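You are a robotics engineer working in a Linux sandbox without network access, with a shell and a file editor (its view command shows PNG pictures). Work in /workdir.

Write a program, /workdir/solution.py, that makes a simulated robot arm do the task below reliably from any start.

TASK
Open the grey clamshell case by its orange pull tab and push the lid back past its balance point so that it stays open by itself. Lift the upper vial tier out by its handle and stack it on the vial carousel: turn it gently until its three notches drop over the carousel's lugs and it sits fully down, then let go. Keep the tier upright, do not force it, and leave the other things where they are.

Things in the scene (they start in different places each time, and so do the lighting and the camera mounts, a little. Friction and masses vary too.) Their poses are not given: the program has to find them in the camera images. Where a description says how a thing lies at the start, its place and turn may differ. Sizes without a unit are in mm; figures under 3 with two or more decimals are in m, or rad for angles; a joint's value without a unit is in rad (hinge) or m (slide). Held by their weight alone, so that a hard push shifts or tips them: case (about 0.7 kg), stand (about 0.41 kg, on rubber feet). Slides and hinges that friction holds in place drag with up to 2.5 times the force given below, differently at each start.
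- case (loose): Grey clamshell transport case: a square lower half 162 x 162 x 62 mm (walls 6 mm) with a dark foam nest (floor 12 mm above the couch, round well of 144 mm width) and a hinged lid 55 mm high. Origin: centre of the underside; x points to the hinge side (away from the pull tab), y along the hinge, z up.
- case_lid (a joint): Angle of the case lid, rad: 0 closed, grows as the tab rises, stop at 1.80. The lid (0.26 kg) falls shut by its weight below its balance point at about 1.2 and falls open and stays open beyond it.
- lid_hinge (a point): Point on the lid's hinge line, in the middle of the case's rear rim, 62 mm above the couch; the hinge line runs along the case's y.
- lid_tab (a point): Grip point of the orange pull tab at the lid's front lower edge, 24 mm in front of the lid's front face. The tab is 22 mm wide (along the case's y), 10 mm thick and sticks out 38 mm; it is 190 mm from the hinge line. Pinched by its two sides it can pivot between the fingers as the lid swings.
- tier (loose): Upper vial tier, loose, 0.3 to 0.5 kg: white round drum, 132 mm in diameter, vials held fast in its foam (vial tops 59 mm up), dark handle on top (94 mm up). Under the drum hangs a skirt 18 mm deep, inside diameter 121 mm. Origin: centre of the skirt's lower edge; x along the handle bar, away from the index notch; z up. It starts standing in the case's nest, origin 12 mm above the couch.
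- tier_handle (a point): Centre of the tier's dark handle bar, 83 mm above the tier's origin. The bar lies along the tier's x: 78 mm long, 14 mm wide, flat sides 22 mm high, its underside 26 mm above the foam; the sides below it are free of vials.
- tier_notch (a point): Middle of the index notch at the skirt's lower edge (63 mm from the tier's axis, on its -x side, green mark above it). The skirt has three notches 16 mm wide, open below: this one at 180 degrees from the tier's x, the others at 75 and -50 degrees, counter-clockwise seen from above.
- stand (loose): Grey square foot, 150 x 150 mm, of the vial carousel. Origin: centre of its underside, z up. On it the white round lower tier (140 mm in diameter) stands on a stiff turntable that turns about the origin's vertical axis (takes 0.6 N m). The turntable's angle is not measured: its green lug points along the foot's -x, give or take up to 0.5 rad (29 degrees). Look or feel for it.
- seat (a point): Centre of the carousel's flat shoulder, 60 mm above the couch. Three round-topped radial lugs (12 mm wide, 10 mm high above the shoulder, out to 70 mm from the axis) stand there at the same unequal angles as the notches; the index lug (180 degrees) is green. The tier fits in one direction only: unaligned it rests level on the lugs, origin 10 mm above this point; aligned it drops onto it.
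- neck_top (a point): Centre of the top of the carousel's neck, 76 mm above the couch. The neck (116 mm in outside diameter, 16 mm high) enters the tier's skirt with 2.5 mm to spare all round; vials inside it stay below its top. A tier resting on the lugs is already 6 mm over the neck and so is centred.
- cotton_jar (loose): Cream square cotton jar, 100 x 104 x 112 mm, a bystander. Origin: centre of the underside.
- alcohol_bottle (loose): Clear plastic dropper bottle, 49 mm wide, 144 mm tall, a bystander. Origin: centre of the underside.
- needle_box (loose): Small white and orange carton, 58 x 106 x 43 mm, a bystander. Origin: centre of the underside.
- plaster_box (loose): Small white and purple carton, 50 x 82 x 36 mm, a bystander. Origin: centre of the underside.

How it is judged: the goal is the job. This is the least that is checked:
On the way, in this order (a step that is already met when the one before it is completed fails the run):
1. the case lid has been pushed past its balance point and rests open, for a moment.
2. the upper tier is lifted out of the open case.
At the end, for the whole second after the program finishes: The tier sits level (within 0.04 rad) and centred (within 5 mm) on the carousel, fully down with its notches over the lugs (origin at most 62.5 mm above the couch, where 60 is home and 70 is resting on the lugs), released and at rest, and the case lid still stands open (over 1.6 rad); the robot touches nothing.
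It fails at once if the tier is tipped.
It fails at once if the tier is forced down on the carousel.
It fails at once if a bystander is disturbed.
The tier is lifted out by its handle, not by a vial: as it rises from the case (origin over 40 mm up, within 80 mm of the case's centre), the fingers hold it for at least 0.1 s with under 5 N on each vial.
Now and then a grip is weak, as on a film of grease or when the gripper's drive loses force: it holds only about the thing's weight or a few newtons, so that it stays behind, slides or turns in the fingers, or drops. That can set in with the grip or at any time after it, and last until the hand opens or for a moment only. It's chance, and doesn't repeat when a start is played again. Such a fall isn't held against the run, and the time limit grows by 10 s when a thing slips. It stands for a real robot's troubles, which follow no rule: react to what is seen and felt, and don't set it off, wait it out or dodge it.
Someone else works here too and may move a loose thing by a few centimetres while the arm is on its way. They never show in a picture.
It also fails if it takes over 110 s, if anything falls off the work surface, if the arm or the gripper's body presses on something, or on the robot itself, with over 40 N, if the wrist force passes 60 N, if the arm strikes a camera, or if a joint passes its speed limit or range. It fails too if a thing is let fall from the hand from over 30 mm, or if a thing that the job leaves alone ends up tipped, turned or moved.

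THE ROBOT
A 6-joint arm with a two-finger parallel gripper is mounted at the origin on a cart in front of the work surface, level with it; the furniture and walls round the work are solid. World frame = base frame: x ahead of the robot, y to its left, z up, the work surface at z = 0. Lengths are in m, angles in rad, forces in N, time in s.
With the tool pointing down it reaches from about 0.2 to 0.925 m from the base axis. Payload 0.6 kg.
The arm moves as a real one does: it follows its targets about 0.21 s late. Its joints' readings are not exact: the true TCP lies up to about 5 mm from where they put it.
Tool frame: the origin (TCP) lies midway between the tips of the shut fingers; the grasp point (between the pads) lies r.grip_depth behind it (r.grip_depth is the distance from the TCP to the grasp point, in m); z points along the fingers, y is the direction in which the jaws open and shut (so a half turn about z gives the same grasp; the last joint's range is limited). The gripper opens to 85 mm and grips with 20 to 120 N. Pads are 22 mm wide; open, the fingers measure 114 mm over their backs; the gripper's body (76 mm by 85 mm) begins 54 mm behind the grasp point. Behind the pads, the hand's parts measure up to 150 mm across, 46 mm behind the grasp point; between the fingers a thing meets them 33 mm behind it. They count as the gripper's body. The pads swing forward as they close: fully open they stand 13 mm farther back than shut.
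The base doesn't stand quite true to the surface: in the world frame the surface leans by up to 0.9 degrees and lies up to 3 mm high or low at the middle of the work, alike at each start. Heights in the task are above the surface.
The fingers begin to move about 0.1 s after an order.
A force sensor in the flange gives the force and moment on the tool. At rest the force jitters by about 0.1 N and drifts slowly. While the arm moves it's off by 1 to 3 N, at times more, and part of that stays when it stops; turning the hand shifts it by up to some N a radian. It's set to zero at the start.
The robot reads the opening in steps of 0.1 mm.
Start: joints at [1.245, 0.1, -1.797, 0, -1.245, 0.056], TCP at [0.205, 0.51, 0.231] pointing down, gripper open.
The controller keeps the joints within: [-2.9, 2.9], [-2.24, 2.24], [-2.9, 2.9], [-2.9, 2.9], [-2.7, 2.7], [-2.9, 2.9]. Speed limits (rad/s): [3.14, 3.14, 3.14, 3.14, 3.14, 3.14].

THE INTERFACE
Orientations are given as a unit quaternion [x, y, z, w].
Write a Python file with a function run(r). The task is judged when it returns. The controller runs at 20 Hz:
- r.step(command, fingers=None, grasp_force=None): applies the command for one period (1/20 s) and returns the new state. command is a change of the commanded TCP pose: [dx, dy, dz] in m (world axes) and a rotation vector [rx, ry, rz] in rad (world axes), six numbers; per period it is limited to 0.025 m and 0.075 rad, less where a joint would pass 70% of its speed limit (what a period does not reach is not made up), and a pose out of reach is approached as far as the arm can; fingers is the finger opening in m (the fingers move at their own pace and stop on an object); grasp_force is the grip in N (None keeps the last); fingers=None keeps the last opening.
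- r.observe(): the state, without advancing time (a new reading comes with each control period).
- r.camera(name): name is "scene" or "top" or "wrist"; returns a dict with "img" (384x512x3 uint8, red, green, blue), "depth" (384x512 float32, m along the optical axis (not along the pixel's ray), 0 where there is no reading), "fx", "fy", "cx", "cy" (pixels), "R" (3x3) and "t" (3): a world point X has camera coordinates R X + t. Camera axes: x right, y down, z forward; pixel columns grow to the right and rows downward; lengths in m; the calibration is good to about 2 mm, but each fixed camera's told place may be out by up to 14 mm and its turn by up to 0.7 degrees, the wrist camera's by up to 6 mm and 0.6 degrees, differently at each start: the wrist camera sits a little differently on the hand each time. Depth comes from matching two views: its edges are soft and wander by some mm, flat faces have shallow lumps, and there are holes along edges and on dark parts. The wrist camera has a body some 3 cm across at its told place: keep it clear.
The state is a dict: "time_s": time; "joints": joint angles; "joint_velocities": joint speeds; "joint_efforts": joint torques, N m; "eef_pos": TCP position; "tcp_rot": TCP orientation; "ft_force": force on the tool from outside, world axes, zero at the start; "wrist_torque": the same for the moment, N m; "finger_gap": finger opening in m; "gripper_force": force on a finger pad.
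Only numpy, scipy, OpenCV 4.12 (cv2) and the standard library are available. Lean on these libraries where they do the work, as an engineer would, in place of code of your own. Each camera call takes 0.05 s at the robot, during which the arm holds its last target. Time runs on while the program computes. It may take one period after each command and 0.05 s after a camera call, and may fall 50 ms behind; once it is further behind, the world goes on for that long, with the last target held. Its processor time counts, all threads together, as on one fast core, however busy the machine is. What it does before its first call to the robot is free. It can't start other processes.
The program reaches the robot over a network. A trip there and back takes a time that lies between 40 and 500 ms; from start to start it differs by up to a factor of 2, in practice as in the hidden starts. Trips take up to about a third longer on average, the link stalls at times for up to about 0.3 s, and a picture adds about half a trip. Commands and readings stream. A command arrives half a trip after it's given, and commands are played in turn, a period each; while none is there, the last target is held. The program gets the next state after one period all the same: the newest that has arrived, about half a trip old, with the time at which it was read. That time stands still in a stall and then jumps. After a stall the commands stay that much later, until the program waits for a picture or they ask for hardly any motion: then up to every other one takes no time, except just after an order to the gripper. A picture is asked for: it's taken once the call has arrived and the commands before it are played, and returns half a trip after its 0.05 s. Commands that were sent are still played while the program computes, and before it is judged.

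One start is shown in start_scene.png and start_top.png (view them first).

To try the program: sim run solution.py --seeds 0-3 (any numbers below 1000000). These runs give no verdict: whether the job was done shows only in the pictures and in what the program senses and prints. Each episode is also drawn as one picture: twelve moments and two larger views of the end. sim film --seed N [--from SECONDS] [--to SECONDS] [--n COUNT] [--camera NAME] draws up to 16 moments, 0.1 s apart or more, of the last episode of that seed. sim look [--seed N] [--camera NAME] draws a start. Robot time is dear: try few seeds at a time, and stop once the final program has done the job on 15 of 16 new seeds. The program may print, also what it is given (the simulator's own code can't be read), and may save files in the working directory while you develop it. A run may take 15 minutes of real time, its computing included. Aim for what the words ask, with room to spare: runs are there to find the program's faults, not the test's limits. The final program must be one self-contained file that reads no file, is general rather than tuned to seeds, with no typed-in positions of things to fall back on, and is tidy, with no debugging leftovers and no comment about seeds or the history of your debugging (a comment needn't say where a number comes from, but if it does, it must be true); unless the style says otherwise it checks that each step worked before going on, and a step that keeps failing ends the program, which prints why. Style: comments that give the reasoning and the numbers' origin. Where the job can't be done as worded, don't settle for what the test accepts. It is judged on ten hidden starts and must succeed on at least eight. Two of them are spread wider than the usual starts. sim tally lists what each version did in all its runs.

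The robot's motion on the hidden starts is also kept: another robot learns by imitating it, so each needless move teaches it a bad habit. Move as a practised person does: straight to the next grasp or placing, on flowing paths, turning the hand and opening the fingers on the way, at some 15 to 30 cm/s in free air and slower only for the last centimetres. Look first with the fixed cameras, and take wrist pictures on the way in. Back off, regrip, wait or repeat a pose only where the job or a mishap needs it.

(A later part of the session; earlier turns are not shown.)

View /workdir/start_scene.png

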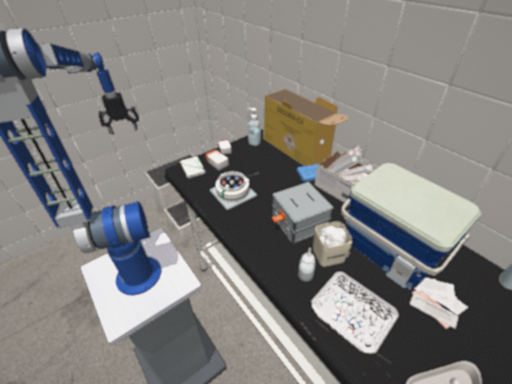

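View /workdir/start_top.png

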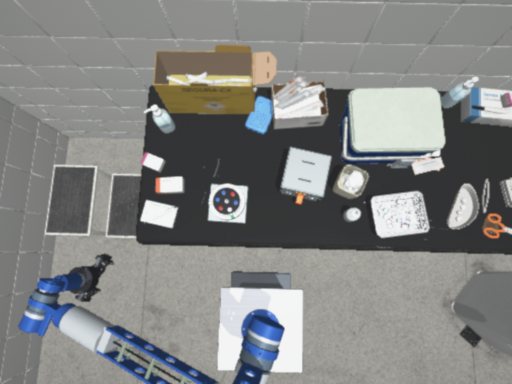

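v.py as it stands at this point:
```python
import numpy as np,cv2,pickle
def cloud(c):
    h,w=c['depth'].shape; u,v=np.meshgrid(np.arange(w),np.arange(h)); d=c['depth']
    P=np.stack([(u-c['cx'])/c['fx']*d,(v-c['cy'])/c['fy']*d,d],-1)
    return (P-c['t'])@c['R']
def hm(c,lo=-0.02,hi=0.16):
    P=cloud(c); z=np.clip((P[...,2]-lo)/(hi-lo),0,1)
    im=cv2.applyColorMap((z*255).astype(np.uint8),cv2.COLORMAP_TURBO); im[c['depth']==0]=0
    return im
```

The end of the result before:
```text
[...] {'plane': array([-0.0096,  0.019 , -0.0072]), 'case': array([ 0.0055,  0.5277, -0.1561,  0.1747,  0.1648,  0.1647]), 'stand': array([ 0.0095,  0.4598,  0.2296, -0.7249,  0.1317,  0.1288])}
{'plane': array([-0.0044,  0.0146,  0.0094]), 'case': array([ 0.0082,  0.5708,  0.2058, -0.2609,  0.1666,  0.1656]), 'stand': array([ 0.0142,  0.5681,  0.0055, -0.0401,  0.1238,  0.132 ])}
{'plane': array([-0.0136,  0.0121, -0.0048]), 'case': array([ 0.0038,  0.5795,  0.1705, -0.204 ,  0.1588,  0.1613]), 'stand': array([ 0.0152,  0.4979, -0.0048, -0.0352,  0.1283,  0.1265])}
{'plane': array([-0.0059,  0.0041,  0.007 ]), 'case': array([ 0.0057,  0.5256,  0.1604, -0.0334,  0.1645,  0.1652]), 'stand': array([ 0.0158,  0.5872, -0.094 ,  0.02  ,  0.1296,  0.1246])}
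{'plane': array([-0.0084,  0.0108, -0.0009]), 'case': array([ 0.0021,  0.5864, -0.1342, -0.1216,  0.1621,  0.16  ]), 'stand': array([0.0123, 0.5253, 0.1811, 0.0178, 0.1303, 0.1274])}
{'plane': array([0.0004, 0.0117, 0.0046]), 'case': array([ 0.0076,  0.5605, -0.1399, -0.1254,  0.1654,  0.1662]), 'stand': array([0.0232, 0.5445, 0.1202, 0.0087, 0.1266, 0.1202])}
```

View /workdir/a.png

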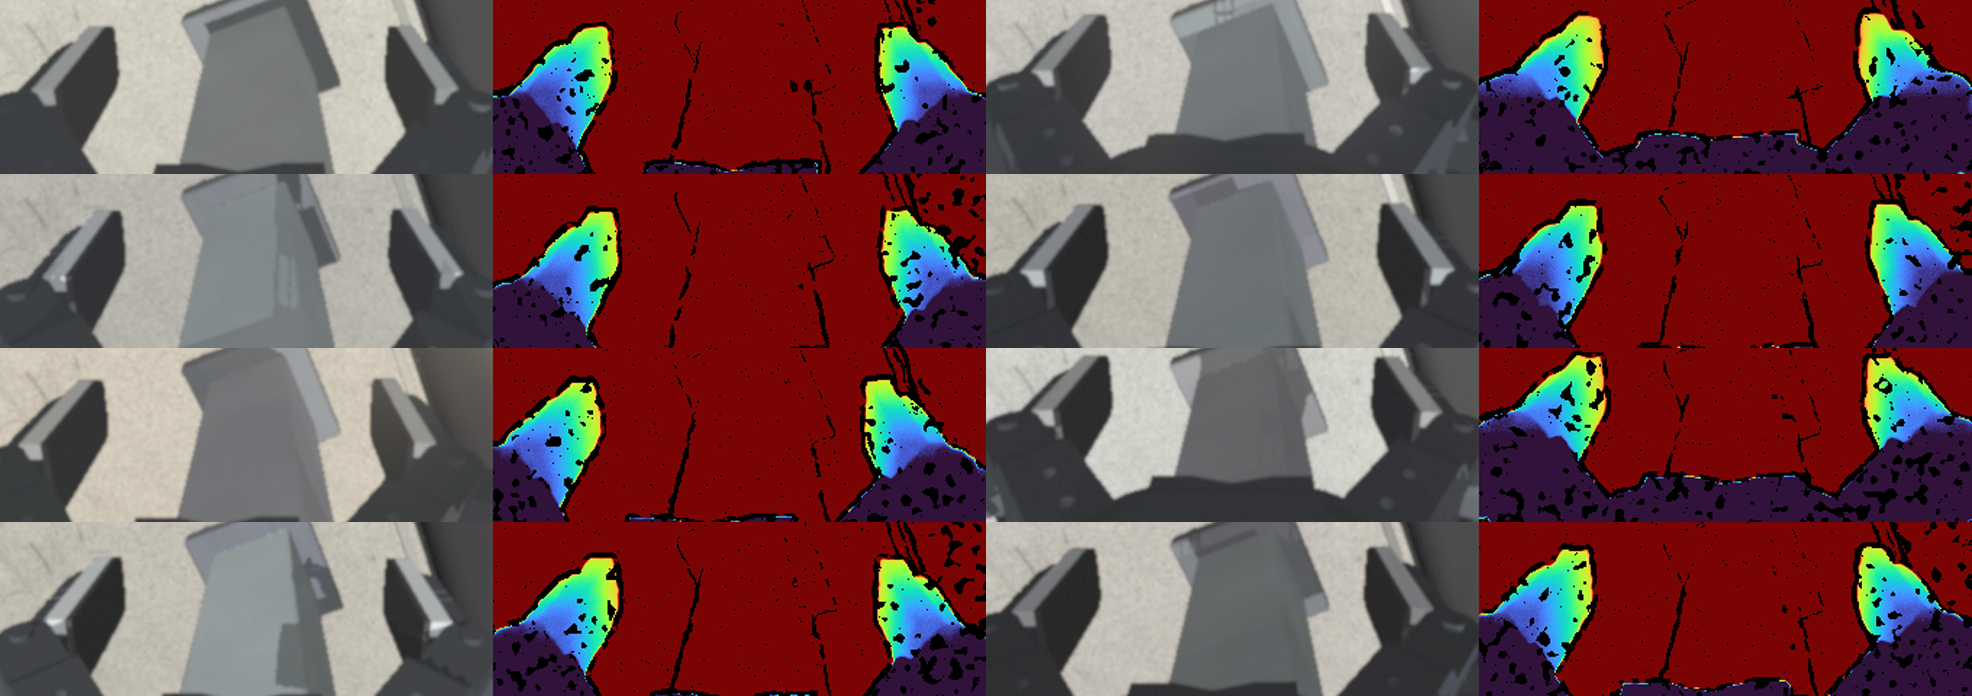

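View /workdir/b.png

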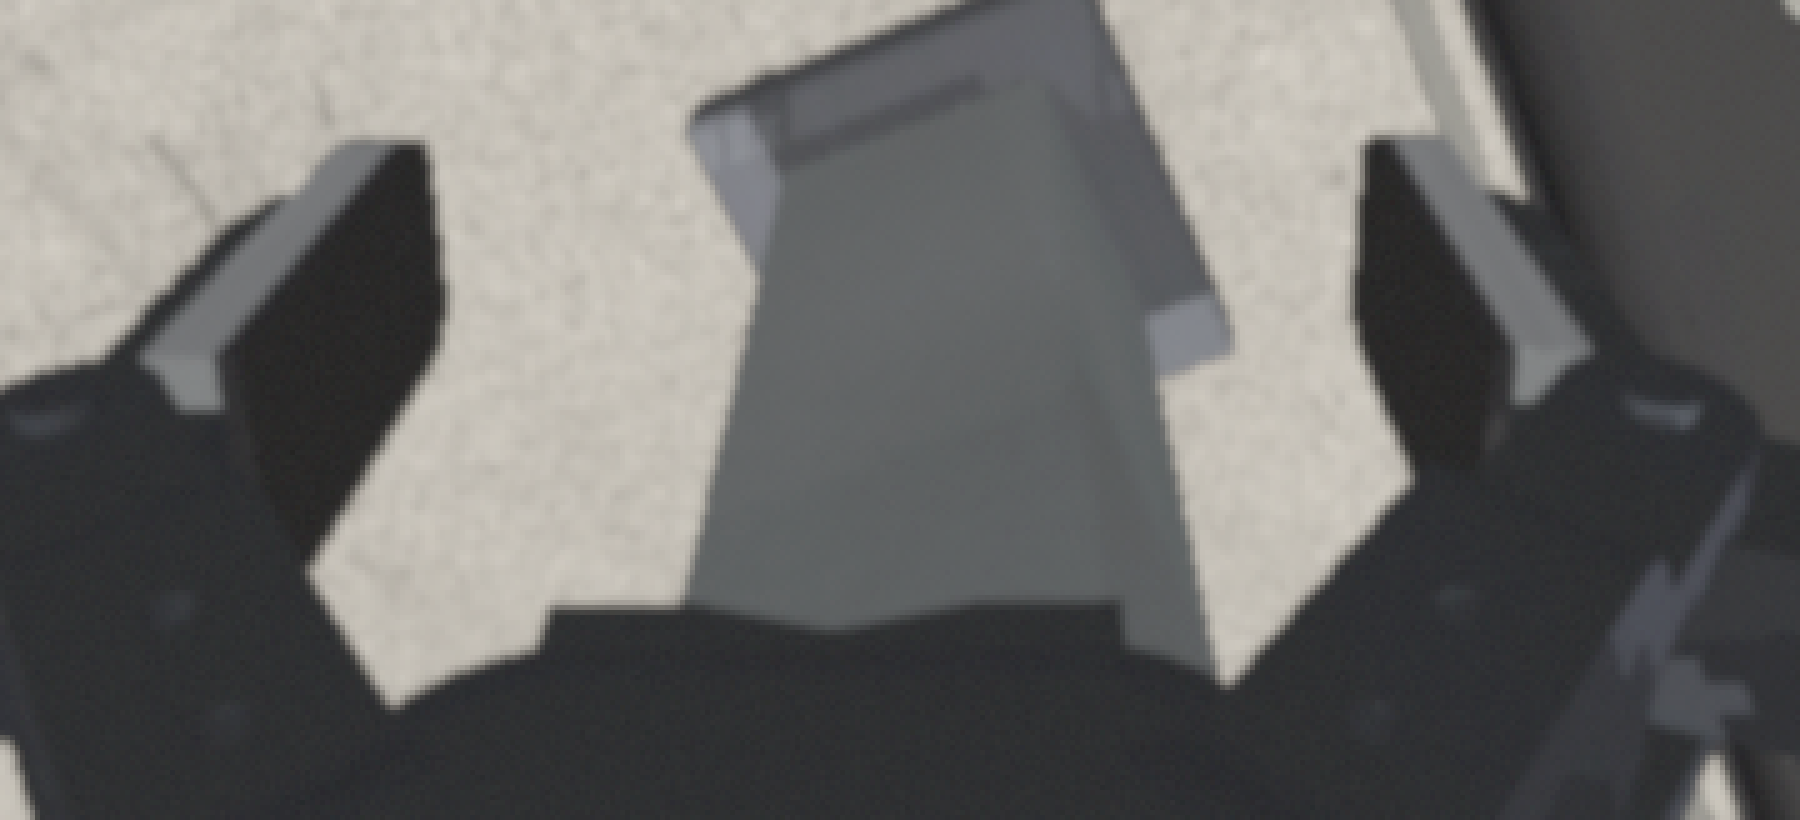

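```bash
cd /workdir; cat > ex1_body.py <<'E'
import pickle,glob
def down(yaw): return Rot.from_euler('z',yaw)*Rot.from_euler('x',np.pi)
class Arm:
    def __init__(s,r):
        s.r=r; s.s=r.observe(); s.p=s.s['eef_pos'].copy(); s.R=Rot.from_quat(s.s['tcp_rot']); s.log=[]; s.pics=[]
    def set(s,p,R,f=None,g=None):
        s.s=s.r.step(np.r_[p-s.p,(R*s.R.inv()).as_rotvec()],f,g); s.p=np.array(p); s.R=R; s.log.append(dict(s.s,cp=s.p,cq=R.as_quat()))
    def go(s,p,R,v=.2,f=None):
        p=np.array(p);p0,R0=s.p,s.R; w=(R*R0.inv()).as_rotvec()
        n=int(20*max(np.linalg.norm(p-p0)/v,np.linalg.norm(w)/.8,.4))+1
        for i in range(1,n+1):
            u=i/n;u=u*u*(3-2*u); s.set(p0+u*(p-p0),Rot.from_rotvec(u*w)*R0,f)
    def hold(s,n,f=None,g=None):
        for _ in range(n): s.set(s.p,s.R,f,g)
    def pic(s,n='wrist'):
        c=s.r.camera(n); c['s']=s.r.observe(); c['cp']=s.p; c['name']=n; s.pics.append(c); return c
def run(r):
    a=Arm(r); o=coarse(a.pic('top')); a.pic()
    _,x,y,t=o['case'][:4]; e=np.array([np.cos(t),np.sin(t)]); tab=np.array([x,y])-.105*e
    _,sx,sy=o['stand'][:3]
    a.go([sx-.03,sy,.2],down(0)); a.pic(); a.hold(10); a.pic()
    a.go([sx-.03,sy,.15],down(0)); a.hold(10); a.pic()
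    a.go([sx-.07,sy+.1,.2],down(0)); a.hold(10); a.pic()
    a.go([*tab,.2],down(t)); a.pic(); a.hold(10); a.pic()
    a.go([*tab,.14],down(t)); a.hold(10); a.pic()
    a.go([*(tab-.015*e),.09],down(t)); a.hold(10); a.pic()
    k=len(glob.glob('/workdir/data/e*.pkl'))
    pickle.dump((a.pics,a.log),open(f'/workdir/data/e{k}.pkl','wb'))
E
cat coarse.py ex1_body.py > ex1.py; sim run ex1.py --seeds 2-3
python3 - <<'E'
from v import *
np.set_printoptions(precision=4,suppress=True,linewidth=170)
for k in (0,1):
    pics,log=pickle.load(open(f'data/e{k}.pkl','rb'))
    A=[np.vstack([c['img'][...,::-1],hm(c,-.01,.13)]) for c in pics[2:]]
    cv2.imwrite('ab'[k]+'.png',np.vstack([np.hstack(A[:4]),np.hstack(A[4:])]))
    for c in pics: print(c['s']['time_s'],c['cp'],c['s']['eef_pos'],-c['R'].T@c['t'],c['s']['joints'])
for s in log[:75:2]: print(s['time_s'],s['cp'],s['eef_pos'],s['ft_force'],s['wrist_torque'])
E
```

View /workdir/a.png

View /workdir/b.png

```text
seed 2: ran (14.26 s)
  peaks (forces smoothed over 0.04 s; joint_speed as a share of its limit): {'wrist_N': 1.01, 'joint_speed': 0.29}; upsets: ['stand was moved 19 mm at 5.7 s']
seed 3: ran (13.64 s)
  peaks (forces smoothed over 0.04 s; joint_speed as a share of its limit): {'wrist_N': 1.0, 'joint_speed': 0.18}; upsets: ['stand was moved 25 mm at 2.2 s']
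seed 2 drawn, picture: /workdir/pics/film_10_2.png
seed 3 drawn, picture: /workdir/pics/film_10_3.png
2 run
0.2083 [0.2047 0.5098 0.2306] [0.2047 0.5098 0.2306] [0.3163 0.0011 1.3993] [ 1.2454  0.0998 -1.7984  0.0001 -1.2447  0.0564]
0.5167 [0.2047 0.5098 0.2306] [0.2047 0.5098 0.2306] [0.2374 0.574  0.3742] [ 1.2454  0.0998 -1.7984  0.0001 -1.2447  0.0564]
3.175 [0.5464 0.2024 0.2   ] [0.5436 0.2055 0.2009] [0.6091 0.2063 0.3453] [ 0.4149  0.1878 -1.7585 -0.0005 -1.1939  0.4049]
3.975 [0.5464 0.2024 0.2   ] [0.5466 0.203  0.2007] [0.6179 0.1967 0.3444] [ 0.4091  0.192  -1.754  -0.0006 -1.1943  0.4092]
5.25 [0.5464 0.2024 0.15  ] [0.5467 0.203  0.1511] [0.6181 0.1966 0.295 ] [ 0.409   0.2374 -1.8018 -0.0006 -1.1005  0.4093]
6.675 [0.5064 0.3024 0.2   ] [0.5068 0.3023 0.2004] [0.5782 0.2957 0.3438] [ 0.5908  0.2072 -1.7366 -0.0009 -1.1971  0.5921]
8.925 [ 0.4929 -0.0732  0.2   ] [ 0.4928 -0.069   0.201 ] [ 0.5642 -0.0638  0.3448] [-0.0763  0.0103 -1.9522 -0.0008 -1.1773 -0.0967]
9.725 [ 0.4929 -0.0732  0.2   ] [ 0.4931 -0.0726  0.2007] [ 0.5646 -0.0772  0.3444] [-0.084   0.0127 -1.9502  0.0001 -1.1773 -0.1069]
10.9917 [ 0.4929 -0.0732  0.14  ] [ 0.4933 -0.0727  0.1411] [ 0.5648 -0.0775  0.2851] [-0.0842  0.075  -2.0102  0.0002 -1.0544 -0.1069]
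12.2583 [ 0.4779 -0.0736  0.09  ] [ 0.4784 -0.073   0.0911] [ 0.5499 -0.0778  0.235 ] [-0.0875  0.1107 -2.0827  0.0003 -0.9461 -0.1102]
0.2667 [0.2047 0.5098 0.2306] [0.2047 0.5098 0.2306] [0.302  0.001  1.4062] [ 1.2454  0.0998 -1.7984  0.0001 -1.2447  0.0564]
0.6833 [0.2047 0.5098 0.2306] [0.2047 0.5098 0.2306] [0.2374 0.574  0.3742] [ 1.2454  0.0998 -1.7984  0.0001 -1.2447  0.0564]
4.1667 [0.5381 0.0055 0.2   ] [0.5371 0.0079 0.2007] [0.6043 0.0089 0.3449] [ 0.0724  0.0959 -1.8628  0.0001 -1.1817  0.0683]
5.1 [0.5381 0.0055 0.2   ] [0.5384 0.0061 0.2007] [ 0.6097 -0.0003  0.3444] [ 0.069   0.0985 -1.86   -0.0001 -1.1817  0.069 ]
6.4667 [0.5381 0.0055 0.15  ] [0.5385 0.0061 0.151 ] [ 0.6099 -0.0003  0.295 ] [ 0.0689  0.1469 -1.9093 -0.0001 -1.0836  0.069 ]
7.9833 [0.4981 0.1055 0.2   ] [0.4983 0.1055 0.2002] [0.5699 0.0989 0.3436] [ 0.2697  0.0373 -1.9261 -0.0003 -1.1777  0.2709]
9.125 [0.4694 0.2329 0.2   ] [0.4709 0.2284 0.2016] [0.5452 0.1841 0.3455] [ 0.5112  0.0648 -1.8946 -0.0007 -1.1794  0.7555]
10.0333 [0.4694 0.2329 0.2   ] [0.4696 0.2335 0.2007] [0.5369 0.2087 0.3444] [ 0.521   0.069  -1.8919 -0.0011 -1.1797  0.7824]
11.4583 [0.4694 0.2329 0.14  ] [0.4697 0.2336 0.141 ] [0.537  0.209  0.2852] [ 0.5212  0.1294 -1.9505 -0.0011 -1.0601  0.7825]
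12.8417 [0.4549 0.2368 0.09  ] [0.4553 0.2374 0.091 ] [0.5226 0.2128 0.235 ] [ 0.5416  0.1706 -2.0144 -0.0013 -0.9552  0.8033]
0.7333 [0.2049 0.5094 0.2306] [0.2047 0.5098 0.2306] [-0.0374 -0.0564 -0.0907] [ 0.0157 -0.0074 -0.0116]
0.8167 [0.207  0.5063 0.2304] [0.2047 0.5098 0.2306] [0.0995 0.2235 0.1727] [-0.0033 -0.0004  0.0201]
0.925 [0.211  0.5002 0.2301] [0.2047 0.5098 0.2306] [-0.2349  0.0798  0.0631] [ 0.003  -0.0043  0.0038]
1.0167 [0.2168 0.4914 0.2295] [0.2047 0.5098 0.2306] [ 0.2707 -0.0424  0.1283] [-0.0029 -0.0041 -0.0008]
1.1333 [0.2243 0.4801 0.2288] [0.2049 0.5096 0.2309] [-0.1774 -0.2356  0.29  ] [ 0.0217 -0.0028 -0.0184]
1.2333 [0.2333 0.4665 0.228 ] [0.2064 0.5076 0.231 ] [-0.7388  0.3524  0.3611] [ 0.0093 -0.0047  0.0037]
1.3333 [0.2436 0.4509 0.2271] [0.2097 0.5027 0.2307] [-0.2629 -0.1864 -0.8543] [0.0175 0.0062 0.0069]
1.4417 [0.2552 0.4333 0.226 ] [0.2153 0.4943 0.2303] [-0.3815  0.4938 -0.6589] [0.0102 0.0287 0.014 ]
1.5333 [0.2679 0.4141 0.2248] [0.2216 0.4851 0.2298] [ 0.0291  0.5175 -1.2675] [ 0.014   0.0159 -0.0046]
1.625 [0.2816 0.3935 0.2236] [0.2289 0.4743 0.2292] [-0.2688 -0.2539 -0.972 ] [ 0.0035  0.0013 -0.0008]
1.7333 [0.296  0.3717 0.2222] [0.2386 0.4598 0.2284] [-0.565   0.0715 -0.4937] [ 0.0142  0.0134 -0.002 ]
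1.8333 [0.3111 0.3488 0.2209] [0.2492 0.444  0.2274] [ 0.4646 -0.0418 -0.6815] [0.0101 0.0212 0.0142]
1.9333 [0.3268 0.3251 0.2194] [0.2611 0.4261 0.2264] [-1.9378 -0.0326 -0.2219] [ 0.0245 -0.0057  0.0016]
2.0333 [0.3428 0.3009 0.2179] [0.2741 0.4066 0.2252] [-0.6139  0.4089 -0.1986] [ 0.0082  0.0088 -0.0033]
2.125 [0.3591 0.2762 0.2164] [0.2868 0.3875 0.224 ] [-0.8128  0.2186 -0.2609] [ 0.0162  0.0019 -0.0032]
2.2333 [0.3755 0.2515 0.2149] [0.3027 0.3636 0.2226] [-1.0767  0.6971 -0.564 ] [ 0.014   0.0132 -0.0089]
2.3333 [0.3919 0.2267 0.2134] [0.3179 0.3406 0.2212] [-0.2166  0.091  -0.6201] [ 0.0146 -0.007  -0.0015]
2.4417 [0.408  0.2023 0.212 ] [0.335  0.3149 0.2197] [-1.8607 -0.7157 -0.1552] [-0.0019  0.0081 -0.0242]
2.525 [0.4239 0.1783 0.2105] [0.3483 0.2947 0.2184] [-1.09   -0.9475  0.5567] [0.0057 0.0079 0.0011]
2.6333 [0.4393 0.155  0.2091] [0.3659 0.2681 0.2168] [-0.9503 -1.5099  0.1904] [ 0.0101 -0.0045 -0.0248]
2.7333 [0.4541 0.1326 0.2077] [0.3822 0.2435 0.2155] [ 0.1013  0.2165 -1.7266] [ 0.0217  0.0053 -0.0264]
2.825 [0.4682 0.1113 0.2064] [0.3968 0.2209 0.2143] [-2.7394 -0.916  -1.3284] [ 0.008  -0.0059 -0.0068]
2.9333 [0.4813 0.0914 0.2052] [0.4136 0.1944 0.2124] [-1.6428  0.2376 -0.4646] [-0.0021 -0.0016 -0.0269]
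3.0167 [0.4935 0.073  0.2041] [0.4266 0.1747 0.2112] [-0.9661 -1.2976 -0.0649] [ 0.0028  0.0049 -0.0192]
3.1417 [0.5045 0.0564 0.2031] [0.4455 0.1461 0.2095] [-1.3173 -1.725   0.2311] [ 0.0061 -0.0169 -0.0146]
3.225 [0.5142 0.0417 0.2022] [0.4574 0.1278 0.2084] [-1.1347 -1.7649 -0.1939] [-0.0064 -0.007  -0.0371]
3.325 [0.5224 0.0293 0.2014] [0.4711 0.107  0.2072] [-0.8766 -1.9261  0.0655] [-0.0273 -0.0274 -0.0197]
3.4333 [0.5291 0.0192 0.2008] [0.4843 0.0866 0.2059] [-1.981  -0.2774  0.1411] [ 0.0038 -0.0075 -0.039 ]
3.5333 [0.534  0.0117 0.2004] [0.4957 0.0692 0.2049] [-0.3102 -0.554   0.2944] [-0.0187 -0.0287 -0.0218]
3.6333 [0.5371 0.0071 0.2001] [0.5061 0.0533 0.2039] [-1.898  -1.3723  0.0921] [-0.0068 -0.0137 -0.005 ]
3.725 [0.5381 0.0055 0.2   ] [0.5145 0.0404 0.2031] [-2.3815 -1.6626  0.5737] [-0.013  -0.0236 -0.0316]
4.2667 [0.5381 0.0055 0.2   ] [0.5378 0.007  0.2007] [-1.7243 -0.8563  0.1658] [-0.0039 -0.0164 -0.0432]
4.3667 [0.5381 0.0055 0.2   ] [0.5381 0.0067 0.2007] [-1.7827 -1.0048  0.1361] [-0.0043 -0.0104 -0.0414]
4.4667 [0.5381 0.0055 0.2   ] [0.5382 0.0066 0.2008] [-1.7053 -0.6067  0.239 ] [ 0.0025  0.001  -0.0302]
4.5667 [0.5381 0.0055 0.2   ] [0.5383 0.0064 0.2008] [-1.6926 -0.6711  0.4063] [-0.006  -0.0078 -0.0263]
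4.6667 [0.5381 0.0055 0.2   ] [0.5383 0.0063 0.2007] [-1.5742 -0.6864  0.4629] [-0.0038 -0.0221 -0.027 ]
5.1917 [0.5381 0.0055 0.1937] [0.5384 0.0061 0.2007] [-1.3877 -0.7384  0.31  ] [ 0.0076 -0.0163 -0.0268]
5.3 [0.5381 0.0055 0.1791] [0.5384 0.0061 0.2007] [-1.5655 -0.6074  0.2746] [-0.0014 -0.0027 -0.023 ]
```

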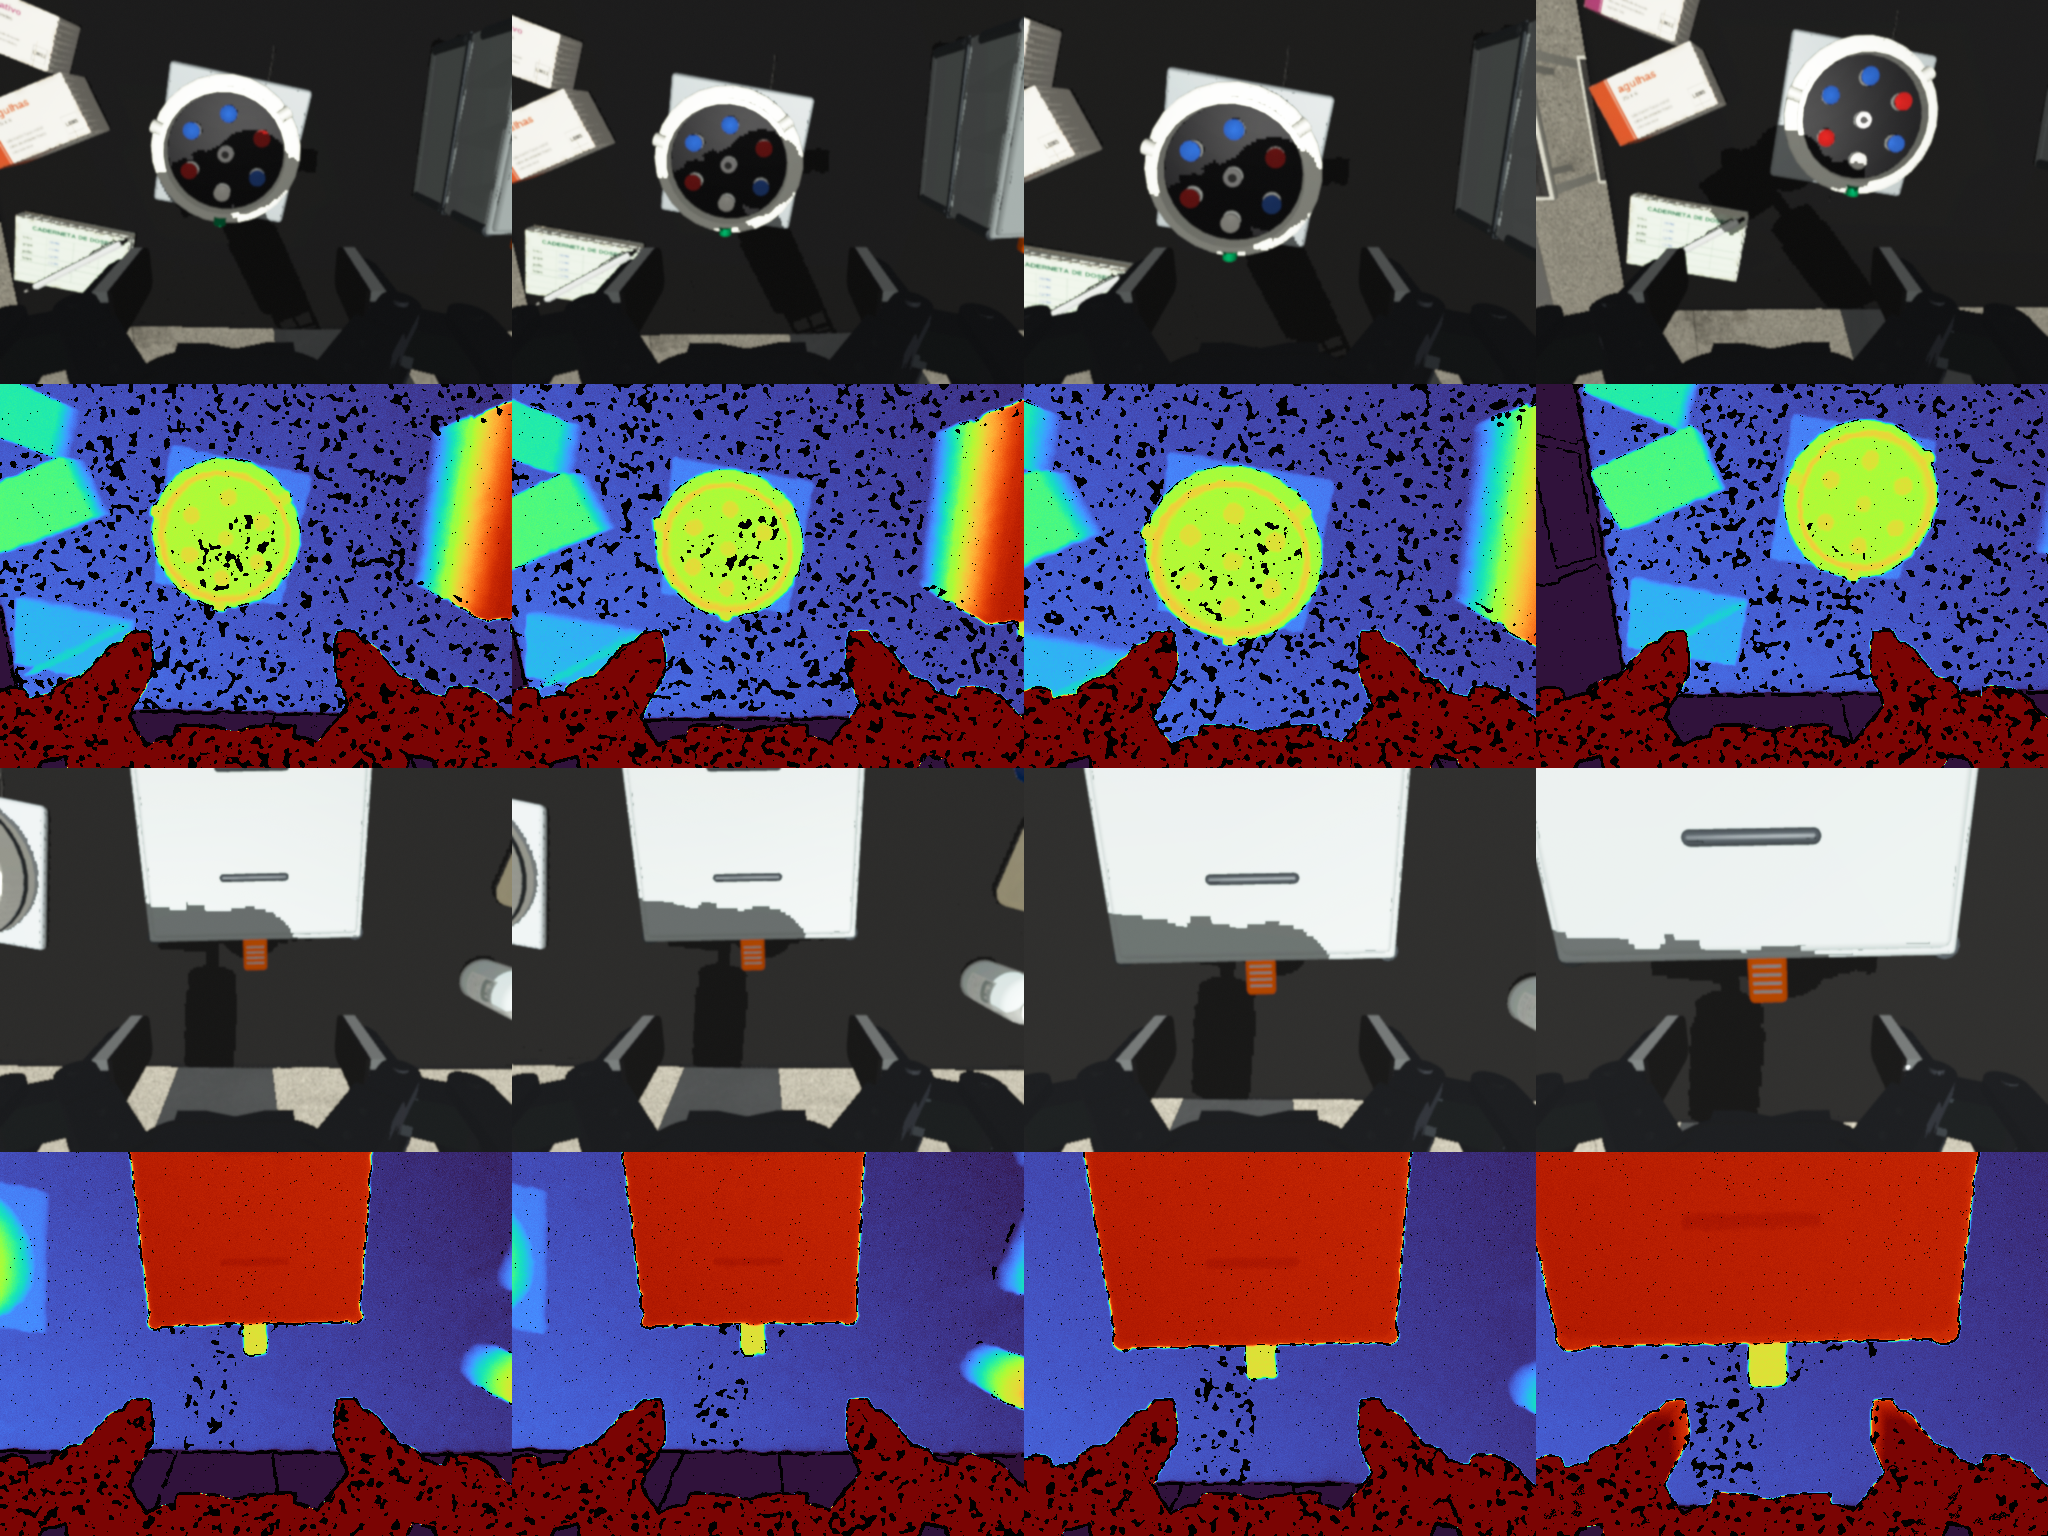

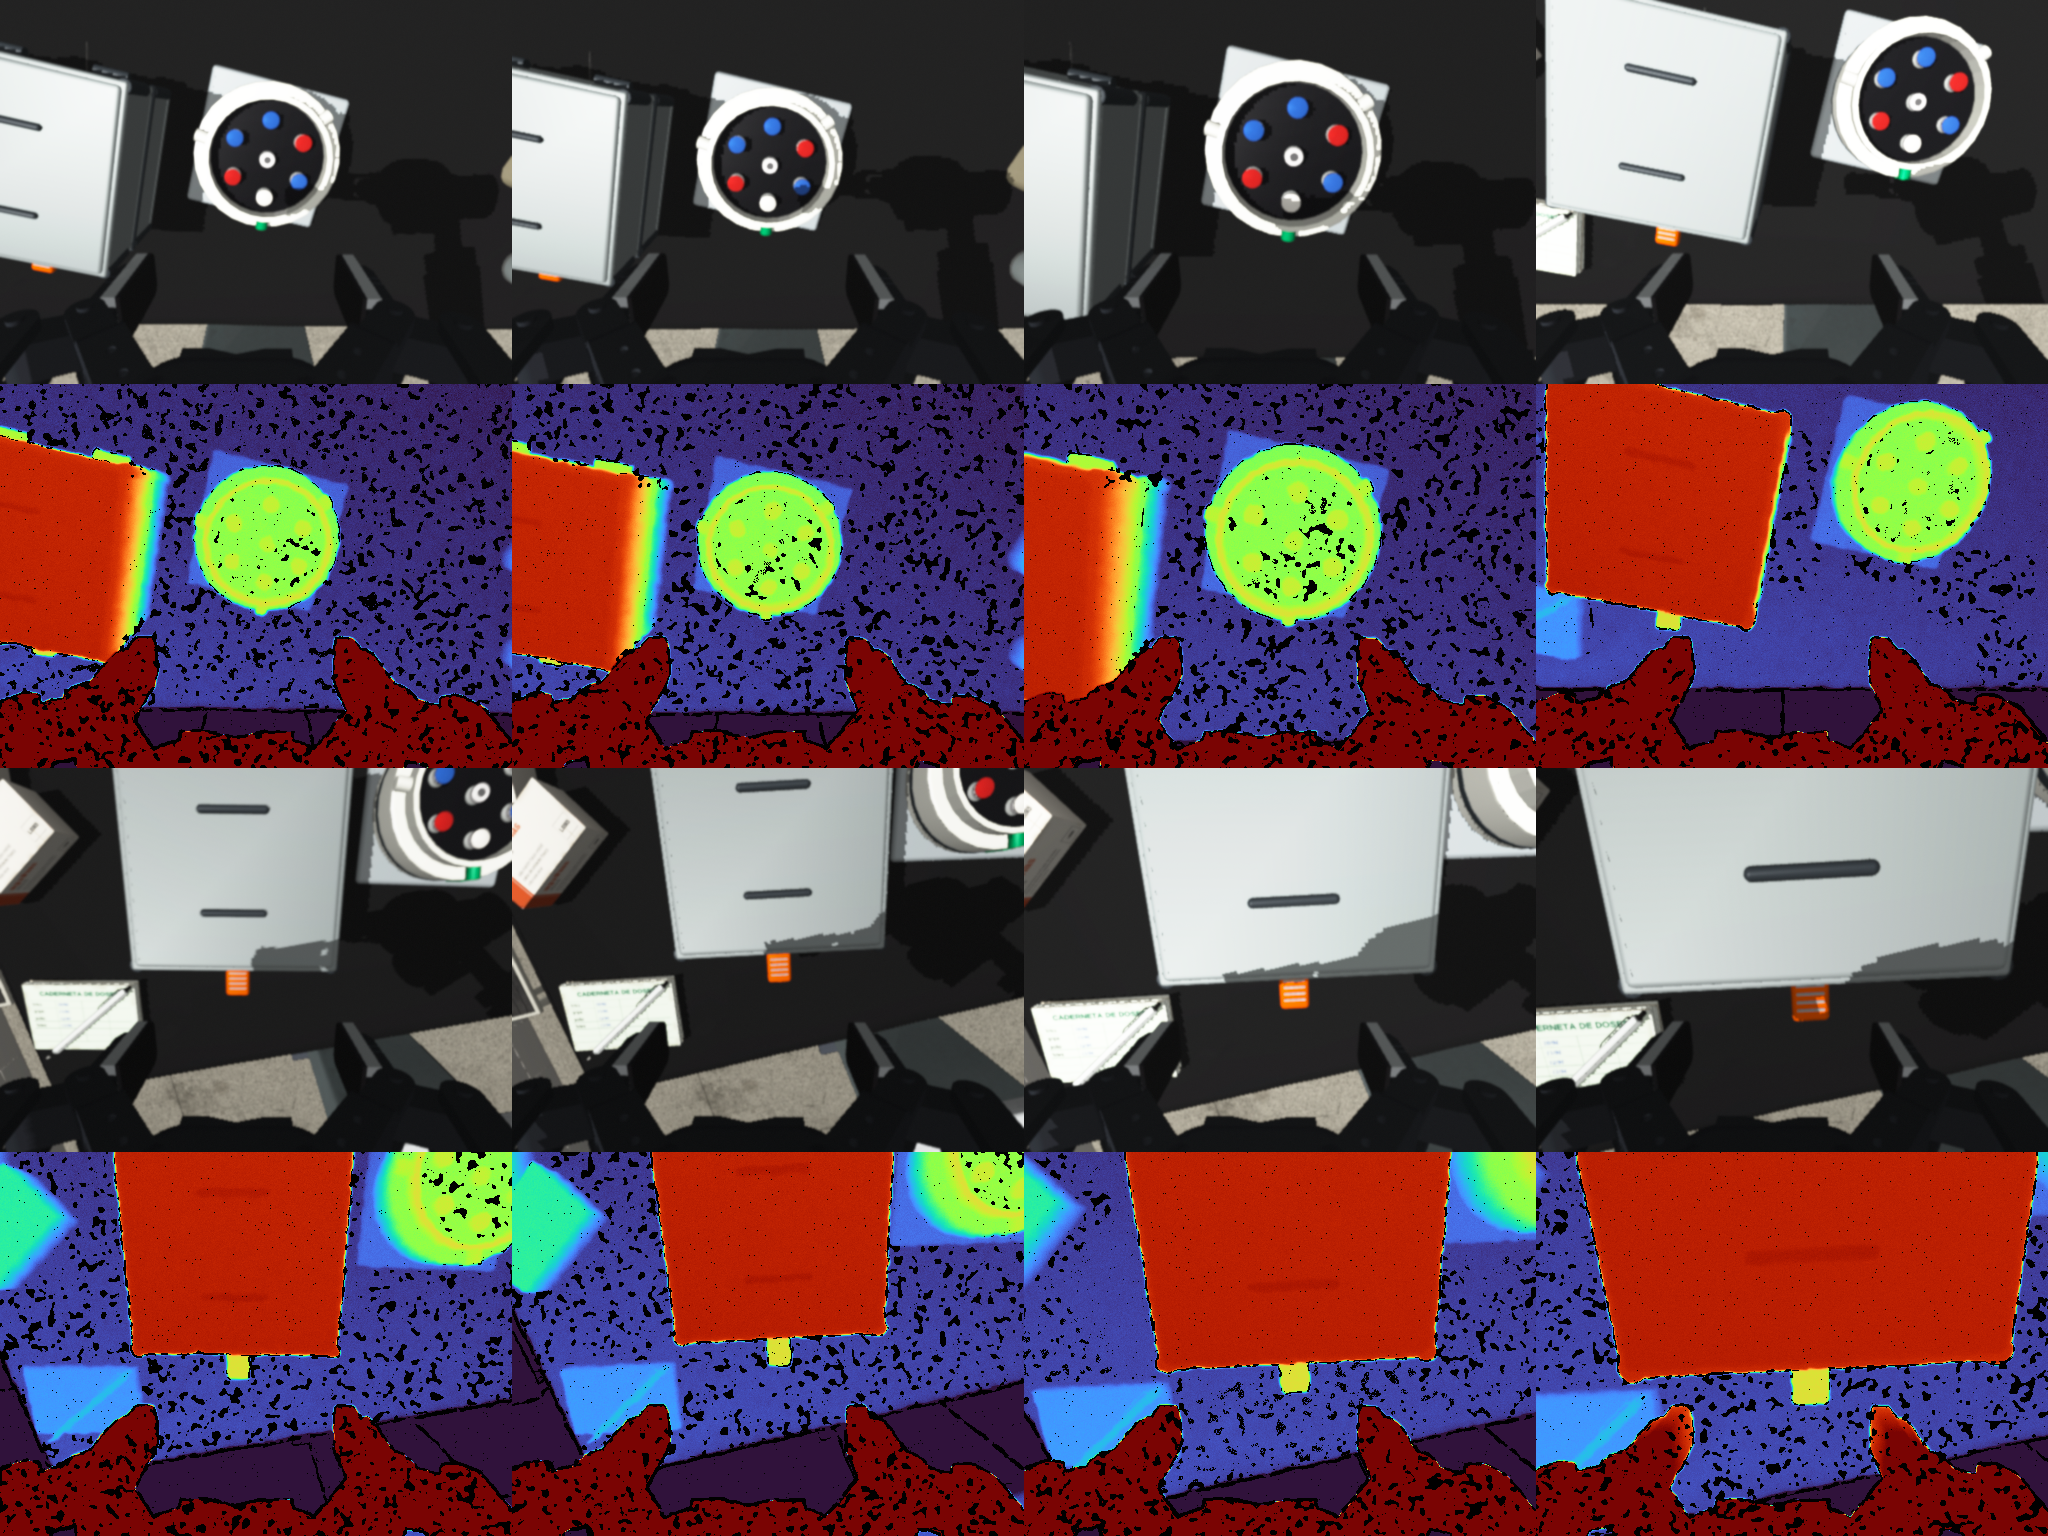

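```bash
cd /workdir; cat > fcal.py <<'E'
import numpy as np,cv2,pickle,glob
from scipy.spatial.transform import Rotation as Rot
from scipy.optimize import least_squares
from scipy.ndimage import map_coordinates
np.set_printoptions(precision=2,suppress=True,linewidth=170)
pics=[]
for f in sorted(glob.glob('data/g*.pkl')):
    d=pickle.load(open(f,'rb')); c=d['wrist']; c['s']=d['s']; pics.append(c)
c=pics[7]; s=c['s']; Rt=Rot.from_quat(s['tcp_rot']).as_matrix()
C0=Rt.T@(-c['R'].T@c['t']-s['eef_pos']); R0=c['R']@Rt  # tool->cam
print(C0*1000,R0.round(5).tolist())
K=np.array([c['fx'],c['fy']]);cc=np.array([c['cx'],c['cy']])
def proj(X,p):
    Y=Rot.from_rotvec(p[3:]).apply((X-C0-p[:3])@R0.T); return Y[...,:2]/Y[...,2:]*K+cc
def z(u,v): return np.array([60+(u-2)/5,220+(v-2)/5])
segs={'Llink':((318,588),(380,692)),'Rlink':((1400,505),(1245,670)),'Lpalm':((565,606),(675,606)),'Rpalm':((990,602),(1110,602)),
'Lout':((225,235),(125,340)),'Larc':((415,693),(525,655))}
for k,(a,b) in segs.items():
    for u in (.1,.5,.9):
        px=z(*(np.array(a)*(1-u)+np.array(b)*u)); i,j=int(px[1]),int(px[0]); w=c['depth'][i-5:i+6,j-5:j+6]; w=w[(w>0)&(w<.2)]
        d=np.median(w); X=np.r_[(px-cc)/K,1]*d@R0+C0; print(k,d.round(4)*1000,X*1000)
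for sg in (-1,1):
    print(proj(np.array([[.011,sg*.0427,-.013],[-.011,sg*.0427,-.013],[-.011,sg*.0427,-.04],[.011,sg*.049,-.013]]),np.zeros(6)))
print(z(425,142),z(445,330),z(315,560),z(1367,136),z(1355,330))
E
python3 fcal.py
```

```text
[  71.56    6.42 -143.63] [[-0.00033, 1.0, -7e-05], [-0.96013, -0.00033, -0.27957], [-0.27957, -3e-05, 0.96013]]
Llink 74.5 [ 16.99 -25.57 -81.94]
Llink 71.6 [ 17.21 -23.17 -84.87]
Llink 70.299995 [ 16.35 -21.5  -86.46]
Rlink 78.9 [ 17.55  27.37 -77.18]
Rlink 74.0 [ 17.83  23.06 -82.2 ]
Rlink 70.299995 [ 17.6   19.37 -86.12]
Lpalm 83.5 [  9.94 -15.67 -74.56]
Lpalm 82.8 [ 10.47 -13.1  -75.15]
Lpalm 81.7 [ 11.33 -10.46 -76.12]
Rpalm 81.600006 [ 11.54   7.63 -76.07]
Rpalm 81.5 [ 11.65  10.19 -76.2 ]
Rpalm 83.899994 [  9.87  12.94 -74.19]
Lout 126.30001 [  7.05 -56.87 -30.83]
Lout 118.100006 [  8.12 -55.86 -39.06]
Lout 113.9 [  7.37 -56.63 -43.67]
Larc 76.6 [ 11.07 -21.36 -81.48]
Larc 76.6 [ 11.82 -19.15 -81.28]
Larc 77.5 [ 11.8  -17.23 -80.28]
[[150.17 241.61]
 [154.54 283.09]
 [133.21 320.46]
 [136.67 241.61]]
[[333.23 241.55]
 [330.02 283.03]
 [345.8  320.39]
 [346.73 241.54]]
[144.6 248. ] [148.6 285.6] [122.6 331.6] [333.  246.8] [330.6 285.6]
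```

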